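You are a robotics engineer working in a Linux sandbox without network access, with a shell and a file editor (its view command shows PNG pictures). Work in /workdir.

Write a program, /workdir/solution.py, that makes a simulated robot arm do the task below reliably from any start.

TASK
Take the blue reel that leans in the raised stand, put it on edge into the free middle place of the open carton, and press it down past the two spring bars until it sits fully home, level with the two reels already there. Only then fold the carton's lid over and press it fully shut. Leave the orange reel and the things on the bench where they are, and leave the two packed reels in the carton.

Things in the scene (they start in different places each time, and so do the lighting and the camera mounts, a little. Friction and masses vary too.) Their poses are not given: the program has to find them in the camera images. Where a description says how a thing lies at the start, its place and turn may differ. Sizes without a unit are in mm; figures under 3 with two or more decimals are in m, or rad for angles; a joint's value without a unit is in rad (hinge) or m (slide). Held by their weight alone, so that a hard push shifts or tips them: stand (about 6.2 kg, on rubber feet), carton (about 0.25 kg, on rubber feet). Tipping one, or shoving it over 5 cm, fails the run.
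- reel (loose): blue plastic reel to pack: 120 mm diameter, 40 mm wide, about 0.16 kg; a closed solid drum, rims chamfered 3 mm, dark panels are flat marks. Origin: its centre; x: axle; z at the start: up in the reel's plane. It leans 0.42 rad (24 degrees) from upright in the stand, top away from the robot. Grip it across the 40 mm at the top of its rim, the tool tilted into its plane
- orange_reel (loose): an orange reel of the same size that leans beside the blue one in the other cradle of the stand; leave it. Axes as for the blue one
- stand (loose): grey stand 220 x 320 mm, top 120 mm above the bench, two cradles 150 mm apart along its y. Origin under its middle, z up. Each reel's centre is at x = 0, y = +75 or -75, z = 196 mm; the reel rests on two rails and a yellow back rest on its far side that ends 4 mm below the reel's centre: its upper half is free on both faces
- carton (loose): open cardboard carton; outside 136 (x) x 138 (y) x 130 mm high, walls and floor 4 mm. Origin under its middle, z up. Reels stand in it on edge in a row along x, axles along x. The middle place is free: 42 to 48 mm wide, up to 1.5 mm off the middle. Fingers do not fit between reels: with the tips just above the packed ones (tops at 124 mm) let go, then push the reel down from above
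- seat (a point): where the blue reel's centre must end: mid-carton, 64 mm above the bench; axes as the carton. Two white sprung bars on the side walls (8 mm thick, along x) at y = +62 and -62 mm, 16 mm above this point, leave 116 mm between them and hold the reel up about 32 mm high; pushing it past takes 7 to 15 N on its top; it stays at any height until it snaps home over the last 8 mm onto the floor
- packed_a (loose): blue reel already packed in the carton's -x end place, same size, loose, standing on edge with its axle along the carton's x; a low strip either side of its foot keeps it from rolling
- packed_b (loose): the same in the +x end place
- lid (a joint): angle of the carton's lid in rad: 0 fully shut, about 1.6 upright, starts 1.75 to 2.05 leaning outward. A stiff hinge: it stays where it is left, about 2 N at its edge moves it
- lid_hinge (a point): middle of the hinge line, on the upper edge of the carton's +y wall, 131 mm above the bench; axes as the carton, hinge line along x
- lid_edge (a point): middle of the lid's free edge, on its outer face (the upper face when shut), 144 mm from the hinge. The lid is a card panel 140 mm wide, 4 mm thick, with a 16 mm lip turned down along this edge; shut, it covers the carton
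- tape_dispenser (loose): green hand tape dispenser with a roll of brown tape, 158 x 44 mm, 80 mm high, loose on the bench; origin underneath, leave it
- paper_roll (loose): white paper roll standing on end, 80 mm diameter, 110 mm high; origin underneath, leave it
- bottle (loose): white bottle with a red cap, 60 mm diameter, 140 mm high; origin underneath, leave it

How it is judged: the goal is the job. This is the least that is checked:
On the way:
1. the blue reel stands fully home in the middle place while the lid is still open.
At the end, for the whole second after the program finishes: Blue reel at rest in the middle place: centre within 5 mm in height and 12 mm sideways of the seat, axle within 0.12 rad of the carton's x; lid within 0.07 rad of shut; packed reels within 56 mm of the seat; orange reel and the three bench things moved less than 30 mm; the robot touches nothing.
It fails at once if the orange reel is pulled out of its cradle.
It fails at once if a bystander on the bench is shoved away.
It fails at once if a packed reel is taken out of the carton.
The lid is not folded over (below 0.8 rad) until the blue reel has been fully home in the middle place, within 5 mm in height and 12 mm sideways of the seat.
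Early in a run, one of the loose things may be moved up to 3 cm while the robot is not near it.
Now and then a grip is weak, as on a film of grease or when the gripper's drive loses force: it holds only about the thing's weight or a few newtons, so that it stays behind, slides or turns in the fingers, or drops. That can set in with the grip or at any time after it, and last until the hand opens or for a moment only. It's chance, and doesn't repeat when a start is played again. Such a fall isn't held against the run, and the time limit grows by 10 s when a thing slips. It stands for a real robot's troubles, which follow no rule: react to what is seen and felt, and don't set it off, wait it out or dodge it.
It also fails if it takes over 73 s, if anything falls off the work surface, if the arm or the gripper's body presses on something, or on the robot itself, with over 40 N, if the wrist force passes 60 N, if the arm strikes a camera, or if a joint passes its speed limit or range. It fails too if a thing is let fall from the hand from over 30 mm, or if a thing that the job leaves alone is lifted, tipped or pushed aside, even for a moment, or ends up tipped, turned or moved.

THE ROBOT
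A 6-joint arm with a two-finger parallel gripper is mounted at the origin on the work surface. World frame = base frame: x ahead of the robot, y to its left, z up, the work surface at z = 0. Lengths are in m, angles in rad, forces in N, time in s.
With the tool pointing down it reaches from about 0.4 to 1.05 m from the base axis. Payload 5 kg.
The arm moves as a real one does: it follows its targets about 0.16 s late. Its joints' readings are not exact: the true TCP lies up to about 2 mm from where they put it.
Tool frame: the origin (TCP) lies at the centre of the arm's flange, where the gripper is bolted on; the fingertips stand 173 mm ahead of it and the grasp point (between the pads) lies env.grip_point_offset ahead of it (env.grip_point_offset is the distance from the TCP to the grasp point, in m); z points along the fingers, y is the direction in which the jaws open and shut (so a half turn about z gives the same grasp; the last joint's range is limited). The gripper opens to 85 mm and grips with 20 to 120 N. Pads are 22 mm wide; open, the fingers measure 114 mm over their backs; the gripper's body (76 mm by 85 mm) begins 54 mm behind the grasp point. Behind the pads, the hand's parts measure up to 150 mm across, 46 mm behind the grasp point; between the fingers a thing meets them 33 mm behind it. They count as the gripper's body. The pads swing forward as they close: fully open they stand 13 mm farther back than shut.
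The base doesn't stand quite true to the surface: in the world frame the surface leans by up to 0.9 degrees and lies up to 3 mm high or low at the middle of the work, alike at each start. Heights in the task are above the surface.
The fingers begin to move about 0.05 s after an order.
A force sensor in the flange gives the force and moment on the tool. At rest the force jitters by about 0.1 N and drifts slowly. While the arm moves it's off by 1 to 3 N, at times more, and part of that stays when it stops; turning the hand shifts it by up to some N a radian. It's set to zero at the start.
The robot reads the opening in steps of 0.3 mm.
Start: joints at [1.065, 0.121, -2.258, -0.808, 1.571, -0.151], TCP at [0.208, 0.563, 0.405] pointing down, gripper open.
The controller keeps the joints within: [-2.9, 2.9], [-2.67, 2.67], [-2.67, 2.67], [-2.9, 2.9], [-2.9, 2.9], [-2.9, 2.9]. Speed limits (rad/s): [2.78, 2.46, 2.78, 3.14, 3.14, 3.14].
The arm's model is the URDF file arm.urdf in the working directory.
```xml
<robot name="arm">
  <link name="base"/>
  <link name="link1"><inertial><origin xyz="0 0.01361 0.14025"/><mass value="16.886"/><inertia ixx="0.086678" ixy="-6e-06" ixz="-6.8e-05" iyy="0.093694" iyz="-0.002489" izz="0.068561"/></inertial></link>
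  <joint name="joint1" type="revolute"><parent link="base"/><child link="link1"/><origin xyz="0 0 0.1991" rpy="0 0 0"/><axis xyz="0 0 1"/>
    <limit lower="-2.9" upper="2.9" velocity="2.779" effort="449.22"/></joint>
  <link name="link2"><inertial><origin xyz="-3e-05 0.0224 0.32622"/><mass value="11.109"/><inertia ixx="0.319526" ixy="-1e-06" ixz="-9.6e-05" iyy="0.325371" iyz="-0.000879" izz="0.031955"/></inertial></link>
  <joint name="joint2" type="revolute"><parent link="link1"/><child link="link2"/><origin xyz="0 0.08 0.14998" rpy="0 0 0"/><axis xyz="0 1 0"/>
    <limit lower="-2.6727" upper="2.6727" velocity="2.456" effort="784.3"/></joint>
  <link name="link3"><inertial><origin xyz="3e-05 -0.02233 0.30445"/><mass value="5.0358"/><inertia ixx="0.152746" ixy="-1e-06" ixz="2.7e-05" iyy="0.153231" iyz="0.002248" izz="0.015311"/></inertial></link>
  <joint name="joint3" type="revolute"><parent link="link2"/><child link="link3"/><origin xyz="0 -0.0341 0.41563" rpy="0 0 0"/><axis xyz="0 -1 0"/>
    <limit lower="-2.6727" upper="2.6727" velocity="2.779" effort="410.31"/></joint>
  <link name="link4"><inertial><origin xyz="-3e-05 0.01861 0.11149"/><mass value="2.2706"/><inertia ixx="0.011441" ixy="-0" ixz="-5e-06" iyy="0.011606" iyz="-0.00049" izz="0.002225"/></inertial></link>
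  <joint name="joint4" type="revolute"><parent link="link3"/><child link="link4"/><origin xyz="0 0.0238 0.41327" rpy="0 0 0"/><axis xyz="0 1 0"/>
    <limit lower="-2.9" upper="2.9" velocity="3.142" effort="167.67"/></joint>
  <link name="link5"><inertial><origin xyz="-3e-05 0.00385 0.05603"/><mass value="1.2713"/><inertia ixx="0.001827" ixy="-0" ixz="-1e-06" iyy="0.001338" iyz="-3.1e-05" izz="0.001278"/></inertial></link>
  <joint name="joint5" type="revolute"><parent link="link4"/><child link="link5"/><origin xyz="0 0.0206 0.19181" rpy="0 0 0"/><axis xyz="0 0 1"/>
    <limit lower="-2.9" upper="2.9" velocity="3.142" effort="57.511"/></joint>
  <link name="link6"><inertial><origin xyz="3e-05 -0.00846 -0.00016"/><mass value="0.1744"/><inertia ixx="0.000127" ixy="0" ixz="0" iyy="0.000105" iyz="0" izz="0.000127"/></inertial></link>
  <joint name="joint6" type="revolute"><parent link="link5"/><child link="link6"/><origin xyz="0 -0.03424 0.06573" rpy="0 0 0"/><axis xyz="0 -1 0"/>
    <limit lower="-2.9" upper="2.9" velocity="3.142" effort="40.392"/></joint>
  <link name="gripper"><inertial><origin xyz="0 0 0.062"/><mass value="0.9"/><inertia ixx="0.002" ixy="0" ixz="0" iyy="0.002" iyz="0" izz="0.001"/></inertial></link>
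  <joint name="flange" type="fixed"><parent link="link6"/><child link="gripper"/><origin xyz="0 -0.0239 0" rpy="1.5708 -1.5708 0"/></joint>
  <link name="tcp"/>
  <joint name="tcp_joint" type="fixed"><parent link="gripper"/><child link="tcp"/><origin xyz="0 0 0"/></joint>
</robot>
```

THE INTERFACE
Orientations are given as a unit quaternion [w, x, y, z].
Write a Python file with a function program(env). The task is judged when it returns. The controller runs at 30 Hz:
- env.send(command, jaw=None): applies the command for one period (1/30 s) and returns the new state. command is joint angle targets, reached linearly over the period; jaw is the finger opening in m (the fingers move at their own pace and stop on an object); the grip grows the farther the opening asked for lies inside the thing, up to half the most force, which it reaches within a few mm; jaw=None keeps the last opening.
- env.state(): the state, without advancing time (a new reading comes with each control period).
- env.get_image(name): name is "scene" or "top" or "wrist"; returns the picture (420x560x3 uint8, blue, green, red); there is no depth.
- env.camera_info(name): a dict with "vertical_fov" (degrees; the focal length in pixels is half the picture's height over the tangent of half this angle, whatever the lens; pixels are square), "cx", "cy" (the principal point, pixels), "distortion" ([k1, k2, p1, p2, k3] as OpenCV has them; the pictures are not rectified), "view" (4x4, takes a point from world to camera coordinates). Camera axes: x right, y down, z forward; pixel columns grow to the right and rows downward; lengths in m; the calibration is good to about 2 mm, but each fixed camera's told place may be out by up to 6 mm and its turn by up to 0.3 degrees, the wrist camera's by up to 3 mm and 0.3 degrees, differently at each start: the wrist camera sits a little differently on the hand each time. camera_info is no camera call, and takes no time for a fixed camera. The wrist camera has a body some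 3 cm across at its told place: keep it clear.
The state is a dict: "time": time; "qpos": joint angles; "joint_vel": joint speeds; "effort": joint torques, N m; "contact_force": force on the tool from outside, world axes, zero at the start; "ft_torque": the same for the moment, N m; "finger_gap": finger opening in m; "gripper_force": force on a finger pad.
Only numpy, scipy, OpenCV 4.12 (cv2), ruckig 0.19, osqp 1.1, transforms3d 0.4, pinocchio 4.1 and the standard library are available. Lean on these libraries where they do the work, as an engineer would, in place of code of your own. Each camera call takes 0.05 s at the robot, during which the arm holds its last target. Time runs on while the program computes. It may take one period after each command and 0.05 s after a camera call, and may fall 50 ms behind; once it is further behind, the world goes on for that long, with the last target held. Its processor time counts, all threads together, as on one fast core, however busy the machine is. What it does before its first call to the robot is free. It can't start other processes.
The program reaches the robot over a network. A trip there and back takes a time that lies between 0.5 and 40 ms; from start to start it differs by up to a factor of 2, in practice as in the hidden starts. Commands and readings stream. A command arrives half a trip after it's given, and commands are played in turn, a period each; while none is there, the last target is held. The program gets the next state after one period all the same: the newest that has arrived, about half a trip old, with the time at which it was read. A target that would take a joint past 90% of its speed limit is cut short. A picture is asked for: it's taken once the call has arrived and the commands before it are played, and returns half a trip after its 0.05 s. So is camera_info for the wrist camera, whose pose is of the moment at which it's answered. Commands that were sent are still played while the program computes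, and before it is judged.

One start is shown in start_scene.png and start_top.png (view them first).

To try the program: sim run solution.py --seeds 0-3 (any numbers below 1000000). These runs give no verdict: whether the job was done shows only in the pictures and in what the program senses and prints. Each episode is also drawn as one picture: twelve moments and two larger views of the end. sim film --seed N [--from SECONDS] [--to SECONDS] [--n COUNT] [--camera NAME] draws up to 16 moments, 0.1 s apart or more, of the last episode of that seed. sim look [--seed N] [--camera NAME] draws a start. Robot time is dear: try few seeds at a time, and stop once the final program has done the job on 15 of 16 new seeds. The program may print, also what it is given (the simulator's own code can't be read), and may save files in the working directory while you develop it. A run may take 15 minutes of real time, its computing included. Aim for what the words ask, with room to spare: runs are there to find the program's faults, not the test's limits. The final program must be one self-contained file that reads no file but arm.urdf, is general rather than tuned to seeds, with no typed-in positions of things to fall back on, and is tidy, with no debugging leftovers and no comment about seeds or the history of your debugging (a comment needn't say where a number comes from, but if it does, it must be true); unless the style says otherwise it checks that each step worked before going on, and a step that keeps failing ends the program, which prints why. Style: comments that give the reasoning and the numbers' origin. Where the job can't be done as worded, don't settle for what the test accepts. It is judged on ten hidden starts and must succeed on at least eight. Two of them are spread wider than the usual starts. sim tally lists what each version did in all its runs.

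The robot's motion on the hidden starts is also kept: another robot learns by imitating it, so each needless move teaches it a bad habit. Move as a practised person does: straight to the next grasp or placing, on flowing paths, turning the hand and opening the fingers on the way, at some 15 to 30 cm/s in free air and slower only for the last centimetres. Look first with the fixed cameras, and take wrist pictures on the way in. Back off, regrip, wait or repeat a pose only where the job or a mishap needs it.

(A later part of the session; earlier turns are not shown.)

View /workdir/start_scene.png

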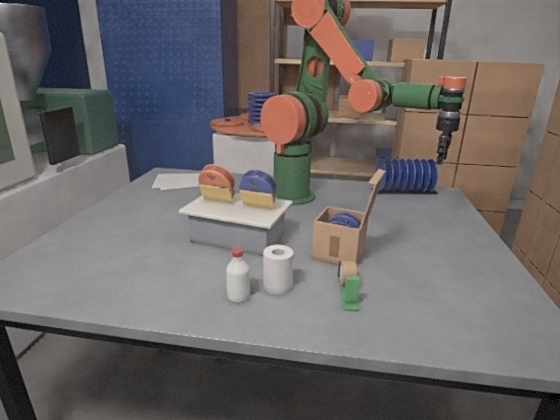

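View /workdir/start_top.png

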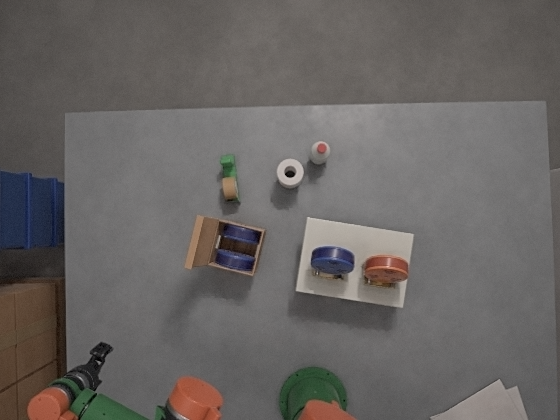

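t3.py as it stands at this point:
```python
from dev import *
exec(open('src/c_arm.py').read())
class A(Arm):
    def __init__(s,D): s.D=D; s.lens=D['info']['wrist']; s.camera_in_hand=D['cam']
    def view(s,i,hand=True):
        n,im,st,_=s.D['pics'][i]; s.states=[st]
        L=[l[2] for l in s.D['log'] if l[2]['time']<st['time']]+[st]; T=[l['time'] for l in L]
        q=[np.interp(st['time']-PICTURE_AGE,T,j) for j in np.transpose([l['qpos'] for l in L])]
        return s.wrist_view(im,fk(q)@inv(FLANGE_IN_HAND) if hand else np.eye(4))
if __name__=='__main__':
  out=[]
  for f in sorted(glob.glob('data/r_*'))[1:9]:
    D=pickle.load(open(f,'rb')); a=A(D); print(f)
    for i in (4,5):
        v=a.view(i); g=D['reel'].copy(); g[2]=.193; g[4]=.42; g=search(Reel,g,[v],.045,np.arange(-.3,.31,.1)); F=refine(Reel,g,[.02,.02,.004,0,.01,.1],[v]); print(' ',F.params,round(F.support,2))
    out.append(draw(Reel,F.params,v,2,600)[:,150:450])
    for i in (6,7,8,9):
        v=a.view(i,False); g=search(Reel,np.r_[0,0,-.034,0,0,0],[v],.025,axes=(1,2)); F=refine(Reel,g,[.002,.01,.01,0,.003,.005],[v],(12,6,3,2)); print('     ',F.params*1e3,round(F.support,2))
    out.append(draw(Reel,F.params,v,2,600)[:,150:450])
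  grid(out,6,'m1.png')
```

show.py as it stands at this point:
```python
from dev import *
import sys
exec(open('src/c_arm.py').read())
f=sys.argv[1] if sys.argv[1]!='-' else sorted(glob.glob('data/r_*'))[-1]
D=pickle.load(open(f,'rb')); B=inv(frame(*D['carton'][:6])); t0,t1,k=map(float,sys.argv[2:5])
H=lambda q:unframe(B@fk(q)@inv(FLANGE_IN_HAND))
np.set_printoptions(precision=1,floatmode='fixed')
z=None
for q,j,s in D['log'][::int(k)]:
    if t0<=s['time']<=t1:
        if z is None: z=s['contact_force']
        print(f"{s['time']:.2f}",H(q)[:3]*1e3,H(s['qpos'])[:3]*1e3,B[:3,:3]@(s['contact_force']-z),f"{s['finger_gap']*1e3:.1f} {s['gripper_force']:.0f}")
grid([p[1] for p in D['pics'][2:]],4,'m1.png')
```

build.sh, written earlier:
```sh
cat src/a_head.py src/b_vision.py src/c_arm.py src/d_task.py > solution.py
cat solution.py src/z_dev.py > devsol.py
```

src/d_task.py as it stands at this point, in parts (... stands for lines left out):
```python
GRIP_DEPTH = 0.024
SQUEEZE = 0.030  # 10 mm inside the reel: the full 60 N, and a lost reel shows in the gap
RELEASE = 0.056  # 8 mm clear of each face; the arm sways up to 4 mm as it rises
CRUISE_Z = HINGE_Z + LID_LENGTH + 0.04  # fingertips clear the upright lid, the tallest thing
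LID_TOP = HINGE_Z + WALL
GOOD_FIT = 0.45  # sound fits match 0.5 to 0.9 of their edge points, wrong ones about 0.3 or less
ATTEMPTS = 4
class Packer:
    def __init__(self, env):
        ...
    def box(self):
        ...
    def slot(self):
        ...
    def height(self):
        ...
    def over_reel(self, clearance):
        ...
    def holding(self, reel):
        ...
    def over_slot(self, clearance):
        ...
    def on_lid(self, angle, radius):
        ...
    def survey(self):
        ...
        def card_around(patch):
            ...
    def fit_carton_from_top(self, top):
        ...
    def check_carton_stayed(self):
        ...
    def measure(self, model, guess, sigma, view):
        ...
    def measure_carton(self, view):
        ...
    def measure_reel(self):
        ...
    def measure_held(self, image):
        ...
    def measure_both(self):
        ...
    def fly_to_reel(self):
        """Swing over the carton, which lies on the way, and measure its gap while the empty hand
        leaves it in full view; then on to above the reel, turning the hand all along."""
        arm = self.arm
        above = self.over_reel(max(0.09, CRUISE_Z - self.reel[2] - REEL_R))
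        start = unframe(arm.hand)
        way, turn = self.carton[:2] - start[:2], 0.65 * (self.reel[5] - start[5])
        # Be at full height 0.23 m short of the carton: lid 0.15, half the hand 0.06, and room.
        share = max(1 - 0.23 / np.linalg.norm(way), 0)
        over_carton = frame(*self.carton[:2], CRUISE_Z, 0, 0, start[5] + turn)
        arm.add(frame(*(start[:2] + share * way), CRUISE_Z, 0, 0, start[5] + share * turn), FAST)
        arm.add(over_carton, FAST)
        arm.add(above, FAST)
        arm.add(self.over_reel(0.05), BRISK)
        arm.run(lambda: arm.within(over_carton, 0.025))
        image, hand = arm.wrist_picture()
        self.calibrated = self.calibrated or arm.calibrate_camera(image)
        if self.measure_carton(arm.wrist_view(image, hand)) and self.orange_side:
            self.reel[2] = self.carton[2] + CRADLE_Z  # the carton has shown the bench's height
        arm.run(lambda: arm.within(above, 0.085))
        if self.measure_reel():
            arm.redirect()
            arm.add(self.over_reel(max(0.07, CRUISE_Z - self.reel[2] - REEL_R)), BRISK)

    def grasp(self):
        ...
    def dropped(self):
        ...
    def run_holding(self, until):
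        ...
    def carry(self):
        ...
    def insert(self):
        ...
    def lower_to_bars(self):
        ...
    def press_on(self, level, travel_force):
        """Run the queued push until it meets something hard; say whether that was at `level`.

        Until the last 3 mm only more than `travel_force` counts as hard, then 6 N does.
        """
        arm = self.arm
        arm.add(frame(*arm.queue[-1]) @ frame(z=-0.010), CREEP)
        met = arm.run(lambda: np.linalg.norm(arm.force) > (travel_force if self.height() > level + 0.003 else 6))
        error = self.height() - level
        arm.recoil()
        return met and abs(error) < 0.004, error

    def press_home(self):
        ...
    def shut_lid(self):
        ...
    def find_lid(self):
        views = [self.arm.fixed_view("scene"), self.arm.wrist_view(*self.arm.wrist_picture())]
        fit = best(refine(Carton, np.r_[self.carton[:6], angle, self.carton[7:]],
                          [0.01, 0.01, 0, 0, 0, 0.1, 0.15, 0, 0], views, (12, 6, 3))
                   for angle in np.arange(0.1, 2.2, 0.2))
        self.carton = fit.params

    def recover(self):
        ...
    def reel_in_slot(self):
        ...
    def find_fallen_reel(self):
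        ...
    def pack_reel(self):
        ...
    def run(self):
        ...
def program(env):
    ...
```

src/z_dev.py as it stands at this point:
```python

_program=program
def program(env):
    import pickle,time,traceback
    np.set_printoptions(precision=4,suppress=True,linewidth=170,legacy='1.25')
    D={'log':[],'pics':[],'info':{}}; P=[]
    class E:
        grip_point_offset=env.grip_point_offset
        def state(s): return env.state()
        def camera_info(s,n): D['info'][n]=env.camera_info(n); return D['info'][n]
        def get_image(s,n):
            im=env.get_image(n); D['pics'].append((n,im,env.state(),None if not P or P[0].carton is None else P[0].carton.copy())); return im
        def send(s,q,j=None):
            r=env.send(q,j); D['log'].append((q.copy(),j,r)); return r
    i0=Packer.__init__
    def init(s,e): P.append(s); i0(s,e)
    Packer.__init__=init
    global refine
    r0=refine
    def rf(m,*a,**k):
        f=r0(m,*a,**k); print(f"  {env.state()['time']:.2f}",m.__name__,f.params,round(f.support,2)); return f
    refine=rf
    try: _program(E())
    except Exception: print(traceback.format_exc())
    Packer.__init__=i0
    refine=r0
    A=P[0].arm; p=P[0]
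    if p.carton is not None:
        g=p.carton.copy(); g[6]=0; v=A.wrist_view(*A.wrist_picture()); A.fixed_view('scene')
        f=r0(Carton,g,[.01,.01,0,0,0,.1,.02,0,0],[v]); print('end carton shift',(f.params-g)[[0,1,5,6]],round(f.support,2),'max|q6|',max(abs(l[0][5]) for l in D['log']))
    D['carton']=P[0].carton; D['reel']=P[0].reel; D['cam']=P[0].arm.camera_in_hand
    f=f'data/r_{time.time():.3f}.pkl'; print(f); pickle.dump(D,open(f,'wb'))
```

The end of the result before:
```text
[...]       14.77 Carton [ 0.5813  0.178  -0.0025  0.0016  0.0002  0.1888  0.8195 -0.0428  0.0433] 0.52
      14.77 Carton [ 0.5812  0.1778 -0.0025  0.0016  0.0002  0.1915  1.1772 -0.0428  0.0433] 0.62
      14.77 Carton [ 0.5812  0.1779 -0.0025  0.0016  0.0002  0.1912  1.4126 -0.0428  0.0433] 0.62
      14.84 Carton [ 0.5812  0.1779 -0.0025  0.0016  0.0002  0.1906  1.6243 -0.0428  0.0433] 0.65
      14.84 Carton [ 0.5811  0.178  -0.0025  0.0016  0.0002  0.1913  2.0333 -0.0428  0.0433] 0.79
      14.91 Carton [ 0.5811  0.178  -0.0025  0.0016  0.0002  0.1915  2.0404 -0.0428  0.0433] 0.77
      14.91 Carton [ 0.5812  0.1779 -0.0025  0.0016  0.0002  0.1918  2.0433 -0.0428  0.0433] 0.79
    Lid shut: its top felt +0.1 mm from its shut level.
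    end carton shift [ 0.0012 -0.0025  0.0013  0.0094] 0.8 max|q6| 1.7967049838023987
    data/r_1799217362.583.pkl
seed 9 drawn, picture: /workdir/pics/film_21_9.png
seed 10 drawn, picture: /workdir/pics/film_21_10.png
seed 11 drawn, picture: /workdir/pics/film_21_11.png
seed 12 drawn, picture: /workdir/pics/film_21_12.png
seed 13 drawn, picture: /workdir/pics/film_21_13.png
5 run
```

```bash
cd /workdir; cat > t5.py <<'E'
from t3 import *
import sys
out=[]
D=pickle.load(open('data/r_1799217314.295.pkl','rb')); a=A(D); print([p[0] for p in D['pics']])
for i,g in ((3,[0.5133,0.3225,-0.0102,-0.0006,-0.0005,-0.215,1.8666,-0.0438,0.0426]),(9,[0.5126,0.3291,-0.0075,-0.0013,-0.,-0.215,1.8666,-0.0418,0.0426]),(10,[0.5124,0.3243,-0.004,-0.0027,-0.,-0.215,1.8666,-0.0419,0.0426])):
    v=a.view(i); out.append(draw(Carton,np.array(g),v,2,False)[:,200:920])
grid(out,3,'m1.png')
E
python t5.py
```

View /workdir/m1.png

```text
['top', 'scene', 'wrist', 'wrist', 'wrist', 'wrist', 'top', 'wrist', 'wrist', 'wrist', 'wrist', 'scene', 'wrist', 'wrist', 'scene']
```

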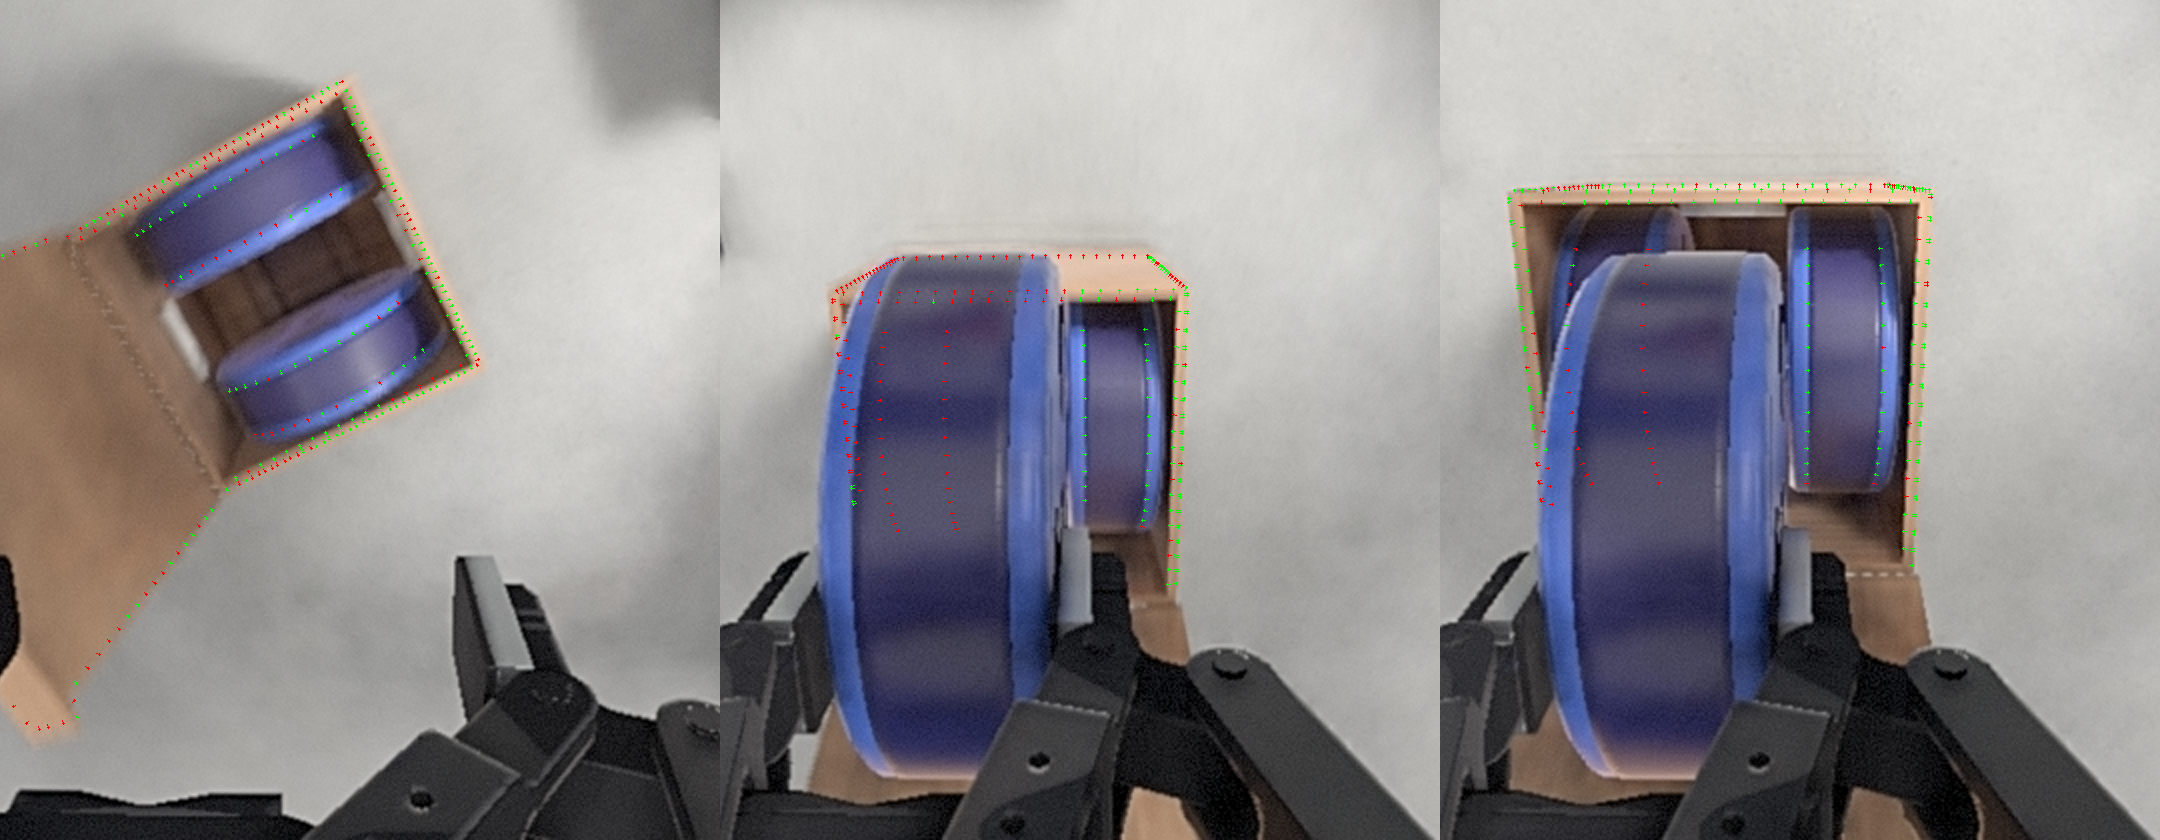

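```bash
cd /workdir; python - <<'E'
s=open('src/d_task.py').read()
s=s.replace('''            self.reel[2] = self.carton[2] + CRADLE_Z  # the carton has shown the bench's height
''','''            # The carton shows the bench's height; blur at this speed can overstate it, hence the cap.
            self.reel[2] = CRADLE_Z + np.clip(self.carton[2], -0.004, 0.004)
''')
s=s.replace('''CREEP)
        met = arm.run(lambda: np.linalg.norm(arm.force) > (travel_force if self.height() > level + 0.003 else 6))
''','''CREEP)
        arm.run(lambda: self.height() > level + 0.005)  # first be clear of the touch before
        met = arm.run(lambda: np.linalg.norm(arm.force)
                      > (travel_force if self.height() > level + 0.003 else 6))
''')
s=s.replace('''            if home:
''','''            if home:
                self.carton[2] += error  # touch tells the carton's height better than sight
''')
s=s.replace("                   for angle in np.arange(0.1, 2.2, 0.2))","                   for angle in np.arange(0.1, 2.2, 0.15))")
open('src/d_task.py','w').write(s)
s=open('src/z_dev.py').read()
s=s.replace('''            r=env.send(q,j); D''','''            if INJ and j==SQUEEZE and G['t'] is None and env.state()['gripper_force']>40: G['t']=env.state()['time']
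            if G['t'] is not None and not G['done']:
                if j!=SQUEEZE: G['done']=True
                elif G['t0'] is None and INJ(P[0],env.state()['time']-G['t']): G['t0']=env.state()['time']; print('INJECT',G['t0'])
                if G['t0'] is not None and env.state()['time']<G['t0']+DUR: j=0.043
            r=env.send(q,j); D''').replace("P=[]\n","P=[]; G={'t':None,'t0':None,'done':False}\n")
s=s.replace("_program=program","INJ=None; DUR=0.3\n_program=program")
open('src/z_dev.py','w').write(s)
E
sh build.sh
inj(){ sed "s/^INJ=None; DUR=0.3/INJ=lambda p,t: $2; DUR=$3/" devsol.py > inj_$1.py; sim run inj_$1.py --seeds $1; }
inj 14 "t>0.35" 0.3; inj 15 "p.arm.within(p.over_slot(0),0.02) if p.in_hand is not None else 0" 0.3; inj 16 "p.arm.within(p.over_slot(0.06),0.15) if p.in_hand is not None else 0" 0.3; inj 17 "t>0.85" 0.3
```

```text
seed 14: ran (23.27 s, 0.07 s of it while the program computed)
  peaks (forces smoothed over 0.04 s; joint_speed as a share of its limit): {'wrist_N': 22.61, 'joint_speed': 0.25}
  printed:
      0.18 Carton [ 0.5359  0.16   -0.0002  0.      0.     -0.0914  1.9832 -0.0425  0.0425] 0.67
      0.18 Carton [ 0.5371  0.1616 -0.0002  0.      0.     -0.0777  1.9942 -0.0425  0.0425] 0.85
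      0.18 Reel [ 0.5919 -0.1977  0.196   0.      0.42    0.3724] 0.84
      0.23 OpenPads [-0.0005  0.0013  0.0002] 0.97
      2.46 Carton [ 0.5386  0.1533 -0.002  -0.0005 -0.0004 -0.0538  2.0319 -0.0426  0.0437] 0.85
      3.59 Reel [ 0.5918 -0.2034  0.1941  0.      0.4226  0.3535] 0.66
      4.12 Reel [ 0.5916 -0.2008  0.1938  0.      0.4208  0.346 ] 0.76
      5.08 Carton [ 0.5366  0.161  -0.002  -0.0005 -0.0004 -0.0792  2.0234 -0.0426  0.0437] 0.81
      5.28 Reel [ 0.0005 -0.     -0.0349  0.      0.0001  0.001 ] 0.58
    INJECT 5.6417
      5.80 Reel [ 0.0018 -0.0001 -0.0394  0.     -0.0003  0.0016] 0.81
    Attempt 1: the reel slipped out of the fingers.
      7.39 Reel [ 0.5917 -0.2014  0.1934  0.      0.4187  0.3412] 0.68
      7.48 Reel [ 0.5915 -0.2012  0.1932  0.      0.4176  0.3446] 0.71
      8.78 Carton [ 0.5366  0.1611 -0.002  -0.0005 -0.0004 -0.0802  2.0227 -0.0426  0.0437] 0.85
      8.97 Reel [ 0.0005  0.0001 -0.0343  0.      0.0002  0.0015] 0.73
      9.57 Reel [ 0.0005  0.0001 -0.034   0.     -0.      0.0009] 0.69
      11.12 Reel [ 0.0006 -0.0003 -0.034   0.     -0.      0.0008] 0.7
      11.12 Carton [ 0.54    0.151  -0.0025 -0.0004 -0.0003 -0.0588  2.0319 -0.0426  0.0437] 0.81
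      11.75 Reel [ 0.0005 -0.0008 -0.0339  0.     -0.0001  0.0011] 0.73
      11.75 Carton [ 0.5402  0.1518 -0.0012 -0.0014 -0.0007 -0.0615  2.0319 -0.0426  0.0437] 0.86
    Reel home: its top felt -0.5 mm from the packed reels' level.
    Lid shut: its top felt -0.5 mm from its shut level.
    end carton shift [-0.     -0.0011  0.0007  0.0064] 0.79 max|q6| 2.0169674197289624
    data/r_1799217466.584.pkl
seed 14 drawn, picture: /workdir/pics/film_22_14.png
1 run
seed 15: ran (20.42 s, 0.11 s of it while the program computed)
  peaks (forces smoothed over 0.04 s; joint_speed as a share of its limit): {'wrist_N': 22.08, 'joint_speed': 0.29}
  printed:
      0.17 Carton [ 0.5093  0.2178 -0.0012  0.      0.     -0.296   2.0168 -0.0425  0.0425] 0.73
      0.17 Carton [ 0.5092  0.2195 -0.0012  0.      0.     -0.3009  2.0167 -0.0425  0.0425] 0.84
      0.17 Reel [ 0.4404 -0.2848  0.196   0.      0.42   -0.7847] 0.69
      0.23 OpenPads [ 0.0012 -0.0021 -0.001 ] 0.94
      2.27 Carton [ 0.5087  0.2114 -0.0081  0.     -0.0003 -0.2973  1.9725 -0.0414  0.0441] 0.56
      2.33 Carton [ 0.5039  0.193  -0.0091 -0.0002  0.0001 -0.3319  2.0241 -0.0426  0.0437] 0.26
      4.12 Reel [ 0.4387 -0.2881  0.1916  0.      0.4202 -0.7902] 0.61
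      4.12 Reel [ 0.4399 -0.2887  0.1918  0.      0.4208 -0.733 ] 0.4
      4.65 Reel [ 0.4389 -0.284   0.1919  0.      0.4205 -0.7597] 0.73
      5.64 Carton [ 0.5091  0.2224 -0.0081  0.     -0.0003 -0.3073  1.9876 -0.0414  0.0441] 0.77
      5.83 Reel [ 0.0006 -0.0006 -0.0311  0.     -0.0006  0.0003] 0.64
      6.42 Reel [ 0.0006 -0.0006 -0.0313  0.     -0.0006  0.0001] 0.74
      8.68 Reel [ 0.0006 -0.0009 -0.031   0.     -0.0005  0.001 ] 0.74
      8.68 Carton [ 0.5098  0.2165 -0.0069 -0.0003 -0.0004 -0.2878  1.974  -0.0413  0.0441] 0.86
      9.31 Reel [ 0.0005 -0.0014 -0.0304  0.     -0.001   0.0008] 0.73
      9.31 Carton [ 0.5093  0.212  -0.0027 -0.0014 -0.0005 -0.2846  1.974  -0.0415  0.0441] 0.8
    INJECT 9.5417
    Attempt 1: the reel slipped out of the fingers.
      10.93 Carton [ 0.5092  0.2121 -0.0022 -0.0023 -0.0008 -0.2842  1.9817 -0.0414  0.0428] 0.83
      10.93 SunkReel [ 0.5108  0.2119  0.0628 -0.0023 -0.0008 -0.2842] 0.27
      10.93 SunkReel [ 0.5096  0.2121  0.0805 -0.0023 -0.0008 -0.2842] 0.92
      10.93 SunkReel [ 0.5088  0.2129  0.0908 -0.0023 -0.0008 -0.2842] 0.71
    Reel home: its top felt -0.1 mm from the packed reels' level.
    Lid shut: its top felt -0.4 mm from its shut level.
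    end carton shift [ 0.001  -0.0009 -0.014   0.0044] 0.62 max|q6| 2.305631922029632
    data/r_1799217517.138.pkl
seed 15 drawn, picture: /workdir/pics/film_23_15.png
1 run
seed 16: ran (33.66 s, 0.33 s of it while the program computed)
  peaks (forces smoothed over 0.04 s; joint_speed as a share of its limit): {'wrist_N': 20.93, 'joint_speed': 0.27}
  printed:
      0.17 Carton [ 0.5807  0.228  -0.0016  0.      0.      0.2788  1.7889 -0.0425  0.0425] 0.55
      0.17 Carton [ 0.582   0.2213 -0.0016  0.      0.      0.2818  1.8175 -0.0425  0.0425] 0.84
      0.17 Reel [ 0.6593 -0.1614  0.196   0.      0.42    0.4752] 0.79
      0.23 OpenPads [-0.0008  0.0001 -0.0008] 0.97
      2.38 Carton [ 0.5803  0.2236 -0.0027 -0.0004 -0.0007  0.2807  1.7794 -0.0415  0.0423] 0.8
      3.62 Reel [ 0.6612 -0.1584  0.1933  0.      0.4217  0.4761] 0.74
      4.11 Reel [ 0.6614 -0.156   0.1929  0.      0.4179  0.4658] 0.62
      4.11 Reel [ 0.6603 -0.155   0.1935  0.      0.4221  0.5051] 0.62
      5.07 Carton [ 0.5795  0.2263 -0.0027 -0.0004 -0.0007  0.2662  1.794  -0.0415  0.0423] 0.84
      5.26 Reel [ 0.0005  0.0001 -0.0348  0.      0.0003  0.001 ] 0.53
      5.85 Reel [ 0.0005 -0.0001 -0.0348  0.      0.0006 -0.    ] 0.62
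    INJECT 7.2167
      7.68 Reel [ 0.0019 -0.0271 -0.0689  0.     -0.0007 -0.0005] 0.46
      7.74 Carton [ 0.5817  0.2239 -0.0034 -0.0001 -0.0009  0.2764  1.7794 -0.0415  0.0423] 0.78
    Attempt 1: the reel slipped out of the fingers.
      8.63 Carton [ 0.5819  0.223  -0.0033 -0.0017 -0.0016  0.2778  1.827  -0.0414  0.0424] 0.78
      8.63 SunkReel [ 0.5831  0.2236  0.0612 -0.0017 -0.0016  0.2778] 0.35
      8.63 SunkReel [ 0.5812  0.2228  0.0763 -0.0017 -0.0016  0.2778] 0.31
      8.68 SunkReel [ 0.5846  0.2238  0.0936 -0.0017 -0.0016  0.2778] 0.27
      11.21 Carton [ 0.5826  0.2206 -0.0033 -0.0017 -0.0016  0.2833  1.8409 -0.0414  0.0424] 0.82
      11.68 Reel [0.6091 0.0996 0.1845 0.     0.4185 0.5952] 0.35
      11.68 Reel [ 0.5945  0.0969  0.0732  0.     -0.0199  0.1486] 0.48
      11.73 Reel [0.5759 0.0827 0.0124 0.     1.5849 1.0014] 0.42
      11.73 Reel [ 0.5936  0.1122  0.1608  0.     -0.1113  0.1746] 0.68
      11.73 Reel [0.6044 0.1064 0.145  0.     1.5856 1.9989] 0.34
      13.86 Carton [ 0.5807  0.2238 -0.003  -0.002  -0.0011  0.2796  1.8915 -0.0413  0.0422] 0.78
      14.08 Reel [ 0.5934  0.1108  0.162   0.     -0.0868  0.1692] 0.62
      14.08 Reel [ 0.5989  0.0871  0.1607  0.     -0.105   0.2653] 0.57
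      14.72 Reel [ 0.5975  0.106   0.1644  0.     -0.1354  0.1654] 0.56
      14.72 Reel [ 0.5895  0.1369  0.1659  0.     -0.1266  0.2675] 0.44
      15.61 Carton [ 0.582   0.2172 -0.003  -0.002  -0.0011  0.2715  1.8734 -0.0413  0.0422] 0.71
      15.81 Reel [ 0.0005  0.0028 -0.0329  0.     -0.0003  0.0011] 0.42
      16.10 Reel [ 0.0004  0.0037 -0.033   0.     -0.0003 -0.0016] 0.78
    Attempt 2: the reel was sliding in the fingers and has been set down again.
      18.06 Reel [ 0.593   0.1088  0.1673  0.     -0.1558  0.1537] 0.83
      18.16 Reel [ 0.5925  0.1085  0.1681  0.     -0.1536  0.1584] 0.74
      19.38 Carton [ 0.5824  0.2178 -0.003  -0.002  -0.0011  0.2714  1.8757 -0.0413  0.0422] 0.75
      19.58 Reel [ 0.0006  0.0066 -0.0315  0.     -0.0007  0.0001] 0.39
      20.18 Reel [ 0.0005 -0.0001 -0.0371  0.     -0.0011  0.0006] 0.73
      21.83 Reel [ 0.0006 -0.001  -0.0374  0.     -0.0018 -0.0003] 0.67
      21.89 Carton [ 0.5822  0.2226 -0.0017 -0.0037 -0.0011  0.2764  1.8691 -0.0415  0.0422] 0.78
      22.49 Reel [ 0.0004 -0.0011 -0.0365  0.     -0.002   0.0002] 0.75
      22.49 Carton [ 0.5822  0.2229 -0.0027 -0.004  -0.0012  0.2745  1.8688 -0.0414  0.0422] 0.77
    Reel home: its top felt +0.1 mm from the packed reels' level.
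    Lid shut: its top felt -0.4 mm from its shut level.
    end carton shift [ 0.0012 -0.0018 -0.0034  0.0012] 0.71 max|q6| 1.7525983653154695
    data/r_1799217602.289.pkl
seed 16 drawn, picture: /workdir/pics/film_24_16.png
1 run
seed 17: ran (12.89 s, 0.05 s of it while the program computed)
  peaks (forces smoothed over 0.04 s; joint_speed as a share of its limit): {'wrist_N': 10.21, 'joint_speed': 0.25}
  printed:
      0.12 Carton [ 0.5196  0.2243 -0.0023  0.      0.      0.2025  1.9445 -0.0425  0.0425] 0.73
      0.12 Carton [ 0.5191  0.2271 -0.0023  0.      0.      0.203   1.9367 -0.0425  0.0425] 0.72
      0.12 Reel [ 0.5541 -0.328   0.196   0.      0.42   -0.069 ] 0.71
      0.17 OpenPads [ 0.0024 -0.     -0.0007] 0.94
      2.19 Carton [ 0.5205  0.2235 -0.0021 -0.0003  0.0016  0.2025  1.9251 -0.0437  0.0413] 0.84
      4.06 Reel [ 0.5577 -0.3344  0.1941  0.      0.4211 -0.0473] 0.7
      4.55 Reel [ 0.5582 -0.3322  0.1941  0.      0.4176 -0.061 ] 0.64
      4.55 Reel [ 0.5584 -0.3105  0.1941  0.      0.4211  0.0423] 0.36
      5.55 Carton [ 0.5178  0.2291 -0.0021 -0.0003  0.0016  0.1981  1.9177 -0.0437  0.0413] 0.66
      5.74 Reel [ 0.0004 -0.0002 -0.0326  0.      0.      0.0007] 0.54
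      6.33 Reel [ 0.0005 -0.0006 -0.0342  0.      0.0001  0.0006] 0.66
    INJECT 6.6
    Attempt 1: the reel slipped out of the fingers.
      10.96 Carton [ 0.5176  0.2294 -0.0021 -0.0003  0.0016  0.1961  1.9153 -0.0437  0.0413] 0.68
      11.43 Reel [ 0.8136 -0.2164  0.1919  0.      0.41   -0.4277] 0.46
      11.43 Reel [ 0.8543 -0.2502  0.0598  0.      0.0432 -0.572 ] 0.47
      11.43 Reel [ 0.8584 -0.2609  0.0159  0.      1.564   0.0014] 0.77
      11.48 Reel [ 0.8126 -0.2191  0.169   0.      0.081  -0.4287] 0.37
      11.48 Reel [ 0.8292 -0.2296  0.1388  0.      1.5636  2.0002] 0.37
    Stopped: the fallen reel lies flat, and is too wide for the fingers that way.
    end carton shift [0. 0. 0. 0.] 0.0 max|q6| 1.2586508895296482
    data/r_1799217630.473.pkl
seed 17 drawn, picture: /workdir/pics/film_25_17.png
1 run
```

```bash
cd /workdir; sim film --seed 16 --from 7 --to 21 --n 16;  sim film --seed 17 --from 6.3 --to 8.5 --n 12; python show.py data/r_1799217466.584.pkl 5.2 9 2
```

```text
picture: /workdir/pics/part_0_16.png
picture: /workdir/pics/part_1_17.png
5.31 [  85.4 -343.8  228.5] [  86.2 -343.9  229.3] [0.0 0.0 0.0] 38.7 62
5.38 [  85.7 -343.7  229.2] [  86.2 -343.9  229.3] [-0.0 -0.0 -0.2] 38.7 62
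5.44 [  86.6 -343.3  231.8] [  86.2 -343.9  229.3] [-0.1 -0.6 -0.0] 38.7 62
5.51 [  88.7 -342.4  237.0] [  86.0 -343.8  229.3] [ 6.0 -1.0 -1.8] 38.7 62
5.58 [  91.6 -341.2  244.6] [  85.5 -343.6  230.1] [  1.1  -4.0 -11.0] 38.7 61
5.64 [  95.0 -339.7  253.5] [  85.9 -342.8  233.2] [  0.3  -3.6 -12.5] 38.7 61
5.71 [  98.5 -338.2  262.6] [  88.7 -341.9  240.1] [  0.8  -3.8 -11.2] 39.4 34
5.83 [ 100.2 -337.5  267.1] [  97.2 -339.8  258.6] [ 0.6 -4.2 -8.1] 43.0 0
5.90 [ 100.1 -337.5  266.7] [ 101.0 -339.2  266.4] [ 1.2 -3.4 -8.1] 43.0 0
5.97 [  99.4 -337.8  265.0] [ 102.2 -338.7  269.3] [ 1.4 -3.7 -7.0] 43.0 0
6.03 [  98.1 -338.4  261.6] [ 101.4 -338.3  268.5] [ 1.3 -4.4 -7.6] 42.4 0
6.10 [  96.1 -339.2  256.6] [ 100.0 -337.9  266.1] [ 1.2 -3.2 -8.3] 33.4 0
6.17 [  94.0 -340.1  250.9] [  98.7 -337.9  262.7] [ 1.3 -3.2 -8.4] 30.5 0
6.23 [  92.0 -340.9  245.9] [  96.9 -338.4  257.9] [ 1.7 -3.1 -8.1] 39.7 0
6.30 [  90.7 -341.5  242.5] [  94.5 -339.1  252.1] [ 0.3 -3.9 -8.2] 49.7 0
6.37 [  90.1 -341.7  240.9] [  91.9 -339.8  246.5] [-0.3 -3.8 -8.9] 59.2 0
6.43 [  90.2 -341.7  241.1] [  90.0 -340.5  242.3] [ 0.8 -3.5 -8.3] 68.8 0
6.50 [  91.2 -341.2  243.7] [  89.1 -341.0  240.2] [ 0.8 -4.0 -9.0] 77.8 0
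6.57 [  93.5 -340.3  249.0] [  89.3 -341.2  240.2] [ 0.4 -3.9 -8.5] 84.7 0
6.63 [  96.7 -338.9  256.8] [  89.7 -341.2  241.6] [ 0.6 -3.1 -9.3] 85.1 0
6.70 [ 100.5 -337.3  265.8] [  91.2 -340.7  245.7] [ 0.5 -3.1 -9.0] 85.1 0
6.77 [ 104.4 -335.7  275.1] [  94.5 -339.8  253.2] [-0.0 -2.9 -9.3] 85.1 0
6.83 [ 108.2 -334.0  284.3] [  99.1 -338.5  263.0] [ 0.0 -3.8 -9.8] 85.1 0
6.90 [ 111.8 -332.5  292.8] [ 103.8 -337.0  273.2] [ 0.2 -3.7 -9.2] 85.1 0
6.97 [ 114.6 -331.3  299.5] [ 107.9 -335.5  282.8] [ 0.2 -3.2 -8.0] 85.1 0
7.03 [ 116.2 -330.6  303.4] [ 111.6 -334.0  291.5] [ 0.7 -3.3 -9.4] 85.1 0
7.10 [ 116.8 -330.4  304.9] [ 114.8 -332.8  298.7] [ 0.5 -3.4 -7.7] 85.1 0
7.17 [ 116.9 -330.3  305.1] [ 116.9 -331.9  303.2] [ 1.2 -3.9 -7.6] 85.1 0
7.23 [ 116.9 -330.3  305.1] [ 117.5 -331.3  305.0] [ 1.1 -3.7 -7.9] 85.1 0
7.30 [ 116.9 -330.3  305.1] [ 117.0 -330.8  305.0] [ 1.0 -3.9 -8.4] 85.1 0
7.42 [ 116.9 -330.3  305.1] [ 116.3 -330.5  304.5] [ 0.4 -3.9 -8.8] 85.1 0
7.55 [ 116.7 -330.5  304.4] [ 116.2 -330.4  304.5] [ 0.7 -3.7 -8.4] 85.1 0
7.62 [ 115.7 -330.9  302.2] [ 116.3 -330.4  304.6] [ 0.5 -4.1 -8.8] 85.1 0
7.68 [ 113.9 -331.7  297.8] [ 116.6 -330.5  304.7] [ 0.7 -4.1 -8.5] 85.1 0
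7.75 [ 111.4 -332.8  291.6] [ 117.2 -330.8  304.0] [ 1.3 -3.2 -7.9] 85.1 0
7.82 [ 108.5 -334.1  284.6] [ 116.2 -331.2  300.6] [ 0.6 -3.2 -7.8] 85.1 0
7.88 [ 105.6 -335.4  277.5] [ 113.4 -331.9  294.3] [ 0.7 -3.0 -7.1] 85.1 0
7.95 [ 102.6 -336.7  270.4] [ 109.6 -332.9  286.5] [ 1.3 -3.3 -8.5] 85.1 0
8.02 [  99.8 -338.0  263.4] [ 105.8 -334.3  278.5] [ 0.9 -2.8 -7.8] 85.1 0
8.08 [  97.0 -339.2  256.8] [ 102.7 -335.8  271.2] [ 0.4 -3.2 -7.7] 85.1 0
8.15 [  94.6 -340.3  250.7] [ 100.0 -337.3  264.6] [ 1.2 -3.1 -8.1] 85.1 0
8.22 [  92.3 -341.2  245.1] [  97.6 -338.7  258.3] [ 1.5 -3.1 -9.0] 85.1 0
8.28 [  90.1 -342.2  239.8] [  95.2 -339.8  252.4] [ 0.5 -3.3 -7.6] 85.1 0
8.35 [  88.1 -343.0  234.9] [  92.9 -340.9  246.8] [ 0.1 -3.2 -7.5] 85.1 0
8.42 [  86.5 -343.7  231.1] [  90.8 -341.8  241.5] [ 0.6 -4.3 -8.0] 85.1 0
8.48 [  85.6 -344.1  228.9] [  88.8 -342.6  236.6] [ 0.8 -3.4 -7.8] 85.1 0
8.55 [  85.3 -344.2  228.0] [  87.0 -343.2  232.5] [ 1.1 -3.8 -9.1] 85.1 0
8.62 [  85.2 -344.2  227.9] [  85.7 -343.6  229.6] [ 0.5 -3.9 -8.5] 80.4 0
8.68 [  85.2 -344.2  227.9] [  85.2 -343.9  228.3] [ 1.0 -3.5 -8.0] 71.5 0
8.82 [  85.2 -344.2  227.9] [  85.7 -344.2  228.3] [ 0.3 -3.1 -8.1] 52.3 0
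8.88 [  85.2 -344.2  227.9] [  85.8 -344.3  228.4] [ 0.5 -3.4 -8.0] 42.0 0
```

View /workdir/pics/part_0_16.png

View /workdir/pics/part_1_17.png

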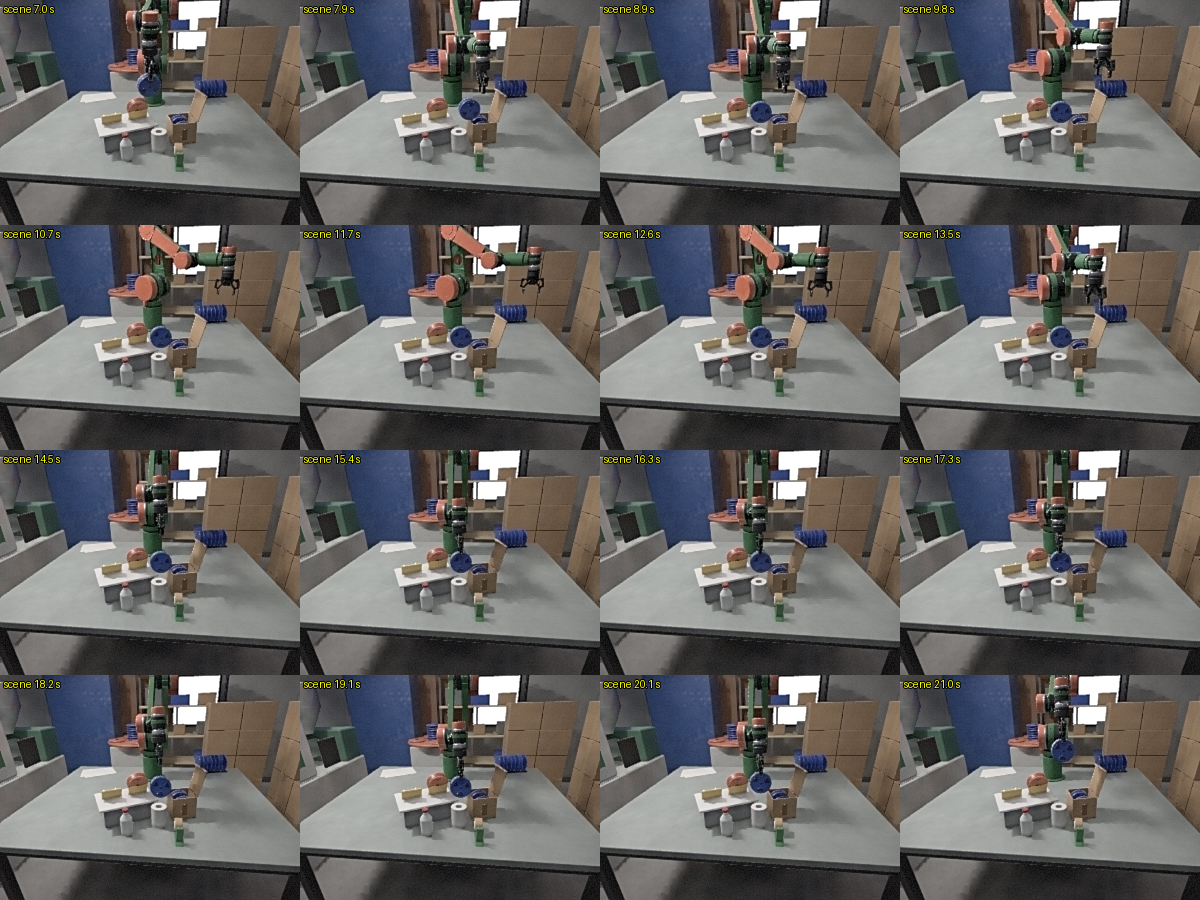

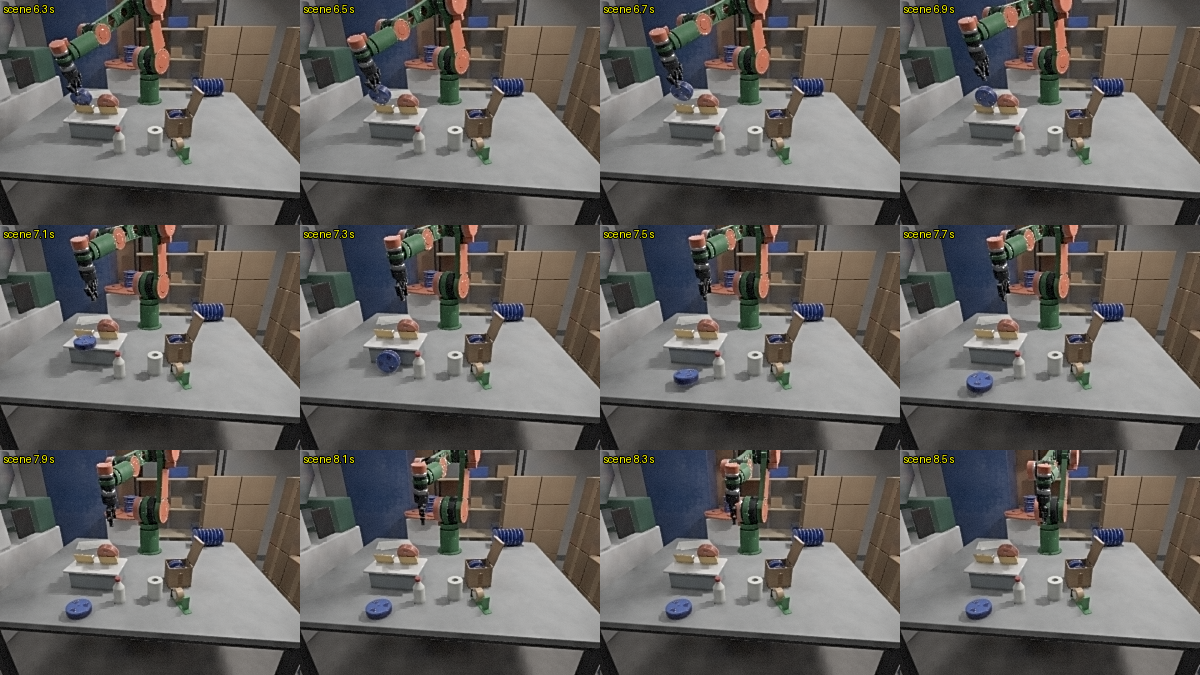

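```bash
cd /workdir; python show.py data/r_1799217602.289.pkl 15.3 17.3 1; python - <<'E'
import pickle,glob,numpy as np
for f in sorted(glob.glob('data/r_*')):
    D=pickle.load(open(f,'rb')); g=[(s['gripper_force'],s['finger_gap']) for q,j,s in D['log'] if j==0.03 and 0.037<s['finger_gap']<0.0405]
    if g: print(f[-12:],np.round(np.percentile([a[0] for a in g[2:]],[0,10,50])),end=' | ')
E
```

```text
15.32 [ -23.4 -116.7  204.0] [ -25.6 -116.1  210.8] [0.0 0.0 0.0] 85.1 0
15.35 [ -23.2 -116.7  203.0] [ -25.1 -116.2  208.4] [-0.7  0.8  0.2] 85.1 0
15.38 [ -23.2 -116.7  202.4] [ -24.6 -116.3  206.3] [-0.9  0.3  0.1] 85.1 0
15.42 [ -23.1 -116.7  202.1] [ -24.2 -116.3  204.6] [-0.5  0.1  0.3] 84.4 0
15.45 [ -23.1 -116.7  202.0] [ -23.8 -116.3  203.2] [-0.5  0.1 -0.3] 80.4 0
15.48 [ -23.1 -116.7  202.0] [ -23.6 -116.4  202.2] [-0.4 -0.1  0.3] 76.1 0
15.52 [ -23.1 -116.7  202.0] [ -23.5 -116.4  201.6] [-0.2  0.0  0.2] 71.5 0
15.55 [ -23.1 -116.7  202.0] [ -23.4 -116.4  201.4] [-0.6 -0.1 -0.0] 66.9 0
15.64 [ -23.1 -116.7  202.0] [ -23.0 -116.6  202.2] [-0.4  0.4  0.7] 53.6 0
15.68 [ -23.1 -116.7  202.0] [ -22.9 -116.7  202.6] [0.1 0.4 0.8] 48.7 0
15.71 [ -23.1 -116.7  202.0] [ -22.8 -116.7  202.9] [-0.4 -0.2  0.6] 43.4 0
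15.74 [ -23.1 -116.7  202.0] [ -22.7 -116.8  203.2] [-0.9  1.2  4.6] 39.1 65
15.84 [ -23.1 -116.7  202.0] [ -22.7 -116.8  203.4] [-0.5  0.9  1.5] 39.1 64
15.88 [ -23.1 -116.7  202.2] [ -22.7 -116.8  203.4] [-0.3  1.0  1.4] 39.1 64
15.91 [ -23.2 -116.7  202.8] [ -22.7 -116.8  203.4] [-0.3  0.9  1.2] 39.1 64
15.94 [ -23.4 -116.7  203.8] [ -22.7 -116.8  203.4] [-4.1  0.2  3.0] 39.1 60
15.97 [ -23.6 -116.7  205.5] [ -22.7 -116.8  203.4] [-1.1  0.3  2.1] 39.1 61
16.01 [ -24.0 -116.7  208.0] [ -22.9 -116.8  203.3] [-0.9  0.2  0.5] 39.4 30
16.04 [ -24.5 -116.6  211.2] [ -23.2 -116.8  203.2] [ 0.2 -0.1  0.3] 39.7 15
16.13 [ -24.5 -116.6  211.2] [ -24.6 -116.6  204.6] [ 0.4  0.4 -1.3] 39.7 11
16.17 [ -24.5 -116.7  211.1] [ -24.7 -116.6  206.3] [-0.5  0.9 -1.5] 39.7 10
16.20 [ -24.4 -116.8  210.7] [ -24.6 -116.6  208.5] [-0.7  0.8 -0.3] 39.7 10
16.23 [ -24.3 -117.1  210.1] [ -24.2 -116.7  210.6] [-0.7  0.2 -0.6] 39.7 9
16.27 [ -24.0 -117.5  209.2] [ -23.9 -116.8  212.4] [-0.8 -0.2 -0.8] 39.7 8
16.30 [ -23.8 -118.0  208.0] [ -23.6 -117.0  213.5] [-0.5  0.6 -0.3] 39.7 8
16.33 [ -23.5 -118.6  206.6] [ -23.6 -117.1  213.7] [-0.8  0.5  0.0] 39.7 8
16.37 [ -23.1 -119.2  205.3] [ -23.6 -117.2  213.2] [-0.6  0.8  1.2] 39.7 8
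16.40 [ -22.9 -119.7  204.1] [ -23.5 -117.5  212.4] [-0.7  1.1  1.5] 39.7 9
16.43 [ -22.7 -120.1  203.2] [ -23.5 -117.9  211.0] [-0.4  0.4  1.8] 39.7 10
16.47 [ -22.5 -120.3  202.6] [ -23.6 -118.3  209.2] [-0.2  1.1  1.4] 39.7 11
16.50 [ -22.4 -120.5  202.2] [ -23.7 -118.7  207.0] [0.3 0.9 1.6] 39.7 12
16.53 [ -22.4 -120.5  202.1] [ -23.8 -119.0  204.8] [0.7 0.1 2.3] 39.7 14
16.57 [ -22.4 -120.5  202.1] [ -24.0 -119.4  202.7] [ 0.9 -0.1  1.5] 39.7 14
16.60 [ -22.4 -120.5  202.1] [ -24.1 -119.7  200.9] [0.3 0.2 1.8] 39.7 15
16.63 [ -22.4 -120.5  202.1] [ -24.1 -119.9  199.6] [1.0 0.2 1.6] 39.7 16
16.67 [ -22.4 -120.5  202.1] [ -24.0 -120.1  198.9] [0.5 0.1 1.4] 39.7 16
16.70 [ -22.4 -120.5  202.1] [ -23.8 -120.2  198.7] [0.1 0.7 1.3] 39.7 12
16.73 [ -22.4 -120.5  202.1] [ -23.6 -120.3  199.0] [-0.8  0.3 -1.0] 39.7 11
16.77 [ -22.4 -120.5  202.1] [ -23.5 -120.3  199.3] [-0.8  0.5 -0.8] 39.7 11
16.80 [ -22.4 -120.5  202.1] [ -23.3 -120.3  199.8] [-0.7  0.3  0.5] 40.4 0
16.83 [ -22.4 -120.5  202.1] [ -23.1 -120.4  200.4] [-0.7 -0.1  1.1] 44.7 0
16.87 [ -22.4 -120.5  202.1] [ -22.9 -120.5  201.0] [-0.4 -0.2  0.5] 49.3 0
16.90 [ -22.4 -120.5  202.1] [ -22.7 -120.5  201.6] [-0.8 -0.3  1.1] 54.3 0
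16.93 [ -22.4 -120.5  202.1] [ -22.6 -120.6  202.0] [-0.5  0.3  0.4] 59.2 0
16.97 [ -22.4 -120.5  202.3] [ -22.5 -120.6  202.3] [-0.2 -0.1  0.1] 63.9 0
17.00 [ -22.5 -120.5  202.8] [ -22.4 -120.6  202.5] [-0.4  0.1  0.1] 68.8 0
17.03 [ -22.7 -120.4  203.9] [ -22.3 -120.6  202.7] [-0.6  0.2  0.2] 73.2 0
17.07 [ -22.9 -120.3  205.6] [ -22.3 -120.6  202.8] [-0.4  0.4  0.0] 77.8 0
17.10 [ -23.2 -120.2  208.0] [ -22.3 -120.6  203.0] [0.1 0.4 0.1] 82.1 0
17.13 [ -23.7 -120.0  211.2] [ -22.6 -120.6  203.1] [-0.4  0.5 -0.2] 84.7 0
17.17 [ -24.3 -119.8  215.1] [ -23.0 -120.5  203.3] [ 0.1  0.5 -0.4] 85.1 0
17.20 [ -24.9 -119.6  219.4] [ -23.6 -120.3  204.0] [-0.4  0.2 -0.1] 85.1 0
17.23 [ -25.5 -119.3  224.1] [ -24.2 -120.1  205.3] [ 0.1 -0.1 -0.4] 85.1 0
17.27 [ -26.2 -119.0  229.0] [ -24.8 -120.0  207.4] [-0.5  0.3 -1.0] 85.1 0
17.30 [ -26.9 -118.7  233.9] [ -25.4 -119.8  210.4] [-0.4  0.4 -0.8] 85.1 0
6624.077.pkl [60. 60. 60.] | 6774.868.pkl [40. 40. 40.] | 6779.036.pkl [61. 61. 61.] | 6781.734.pkl [14. 60. 67.] | 6832.875.pkl [12. 61. 67.] | 6834.353.pkl [12. 60. 67.] | 6842.682.pkl [60. 60. 60.] | 6845.037.pkl [58. 60. 60.] | 7239.736.pkl [59. 60. 60.] | 7305.778.pkl [61. 61. 61.] | 7310.429.pkl [60. 60. 60.] | 7311.833.pkl [61. 62. 62.] | 7314.295.pkl [60. 60. 60.] | 7362.583.pkl [61. 61. 61.] | 7466.584.pkl [ 0. 60. 60.] | 7517.138.pkl [ 0. 60. 60.] | 7602.289.pkl [ 0. 60. 63.] | 7630.473.pkl [ 0. 60. 60.] |
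```

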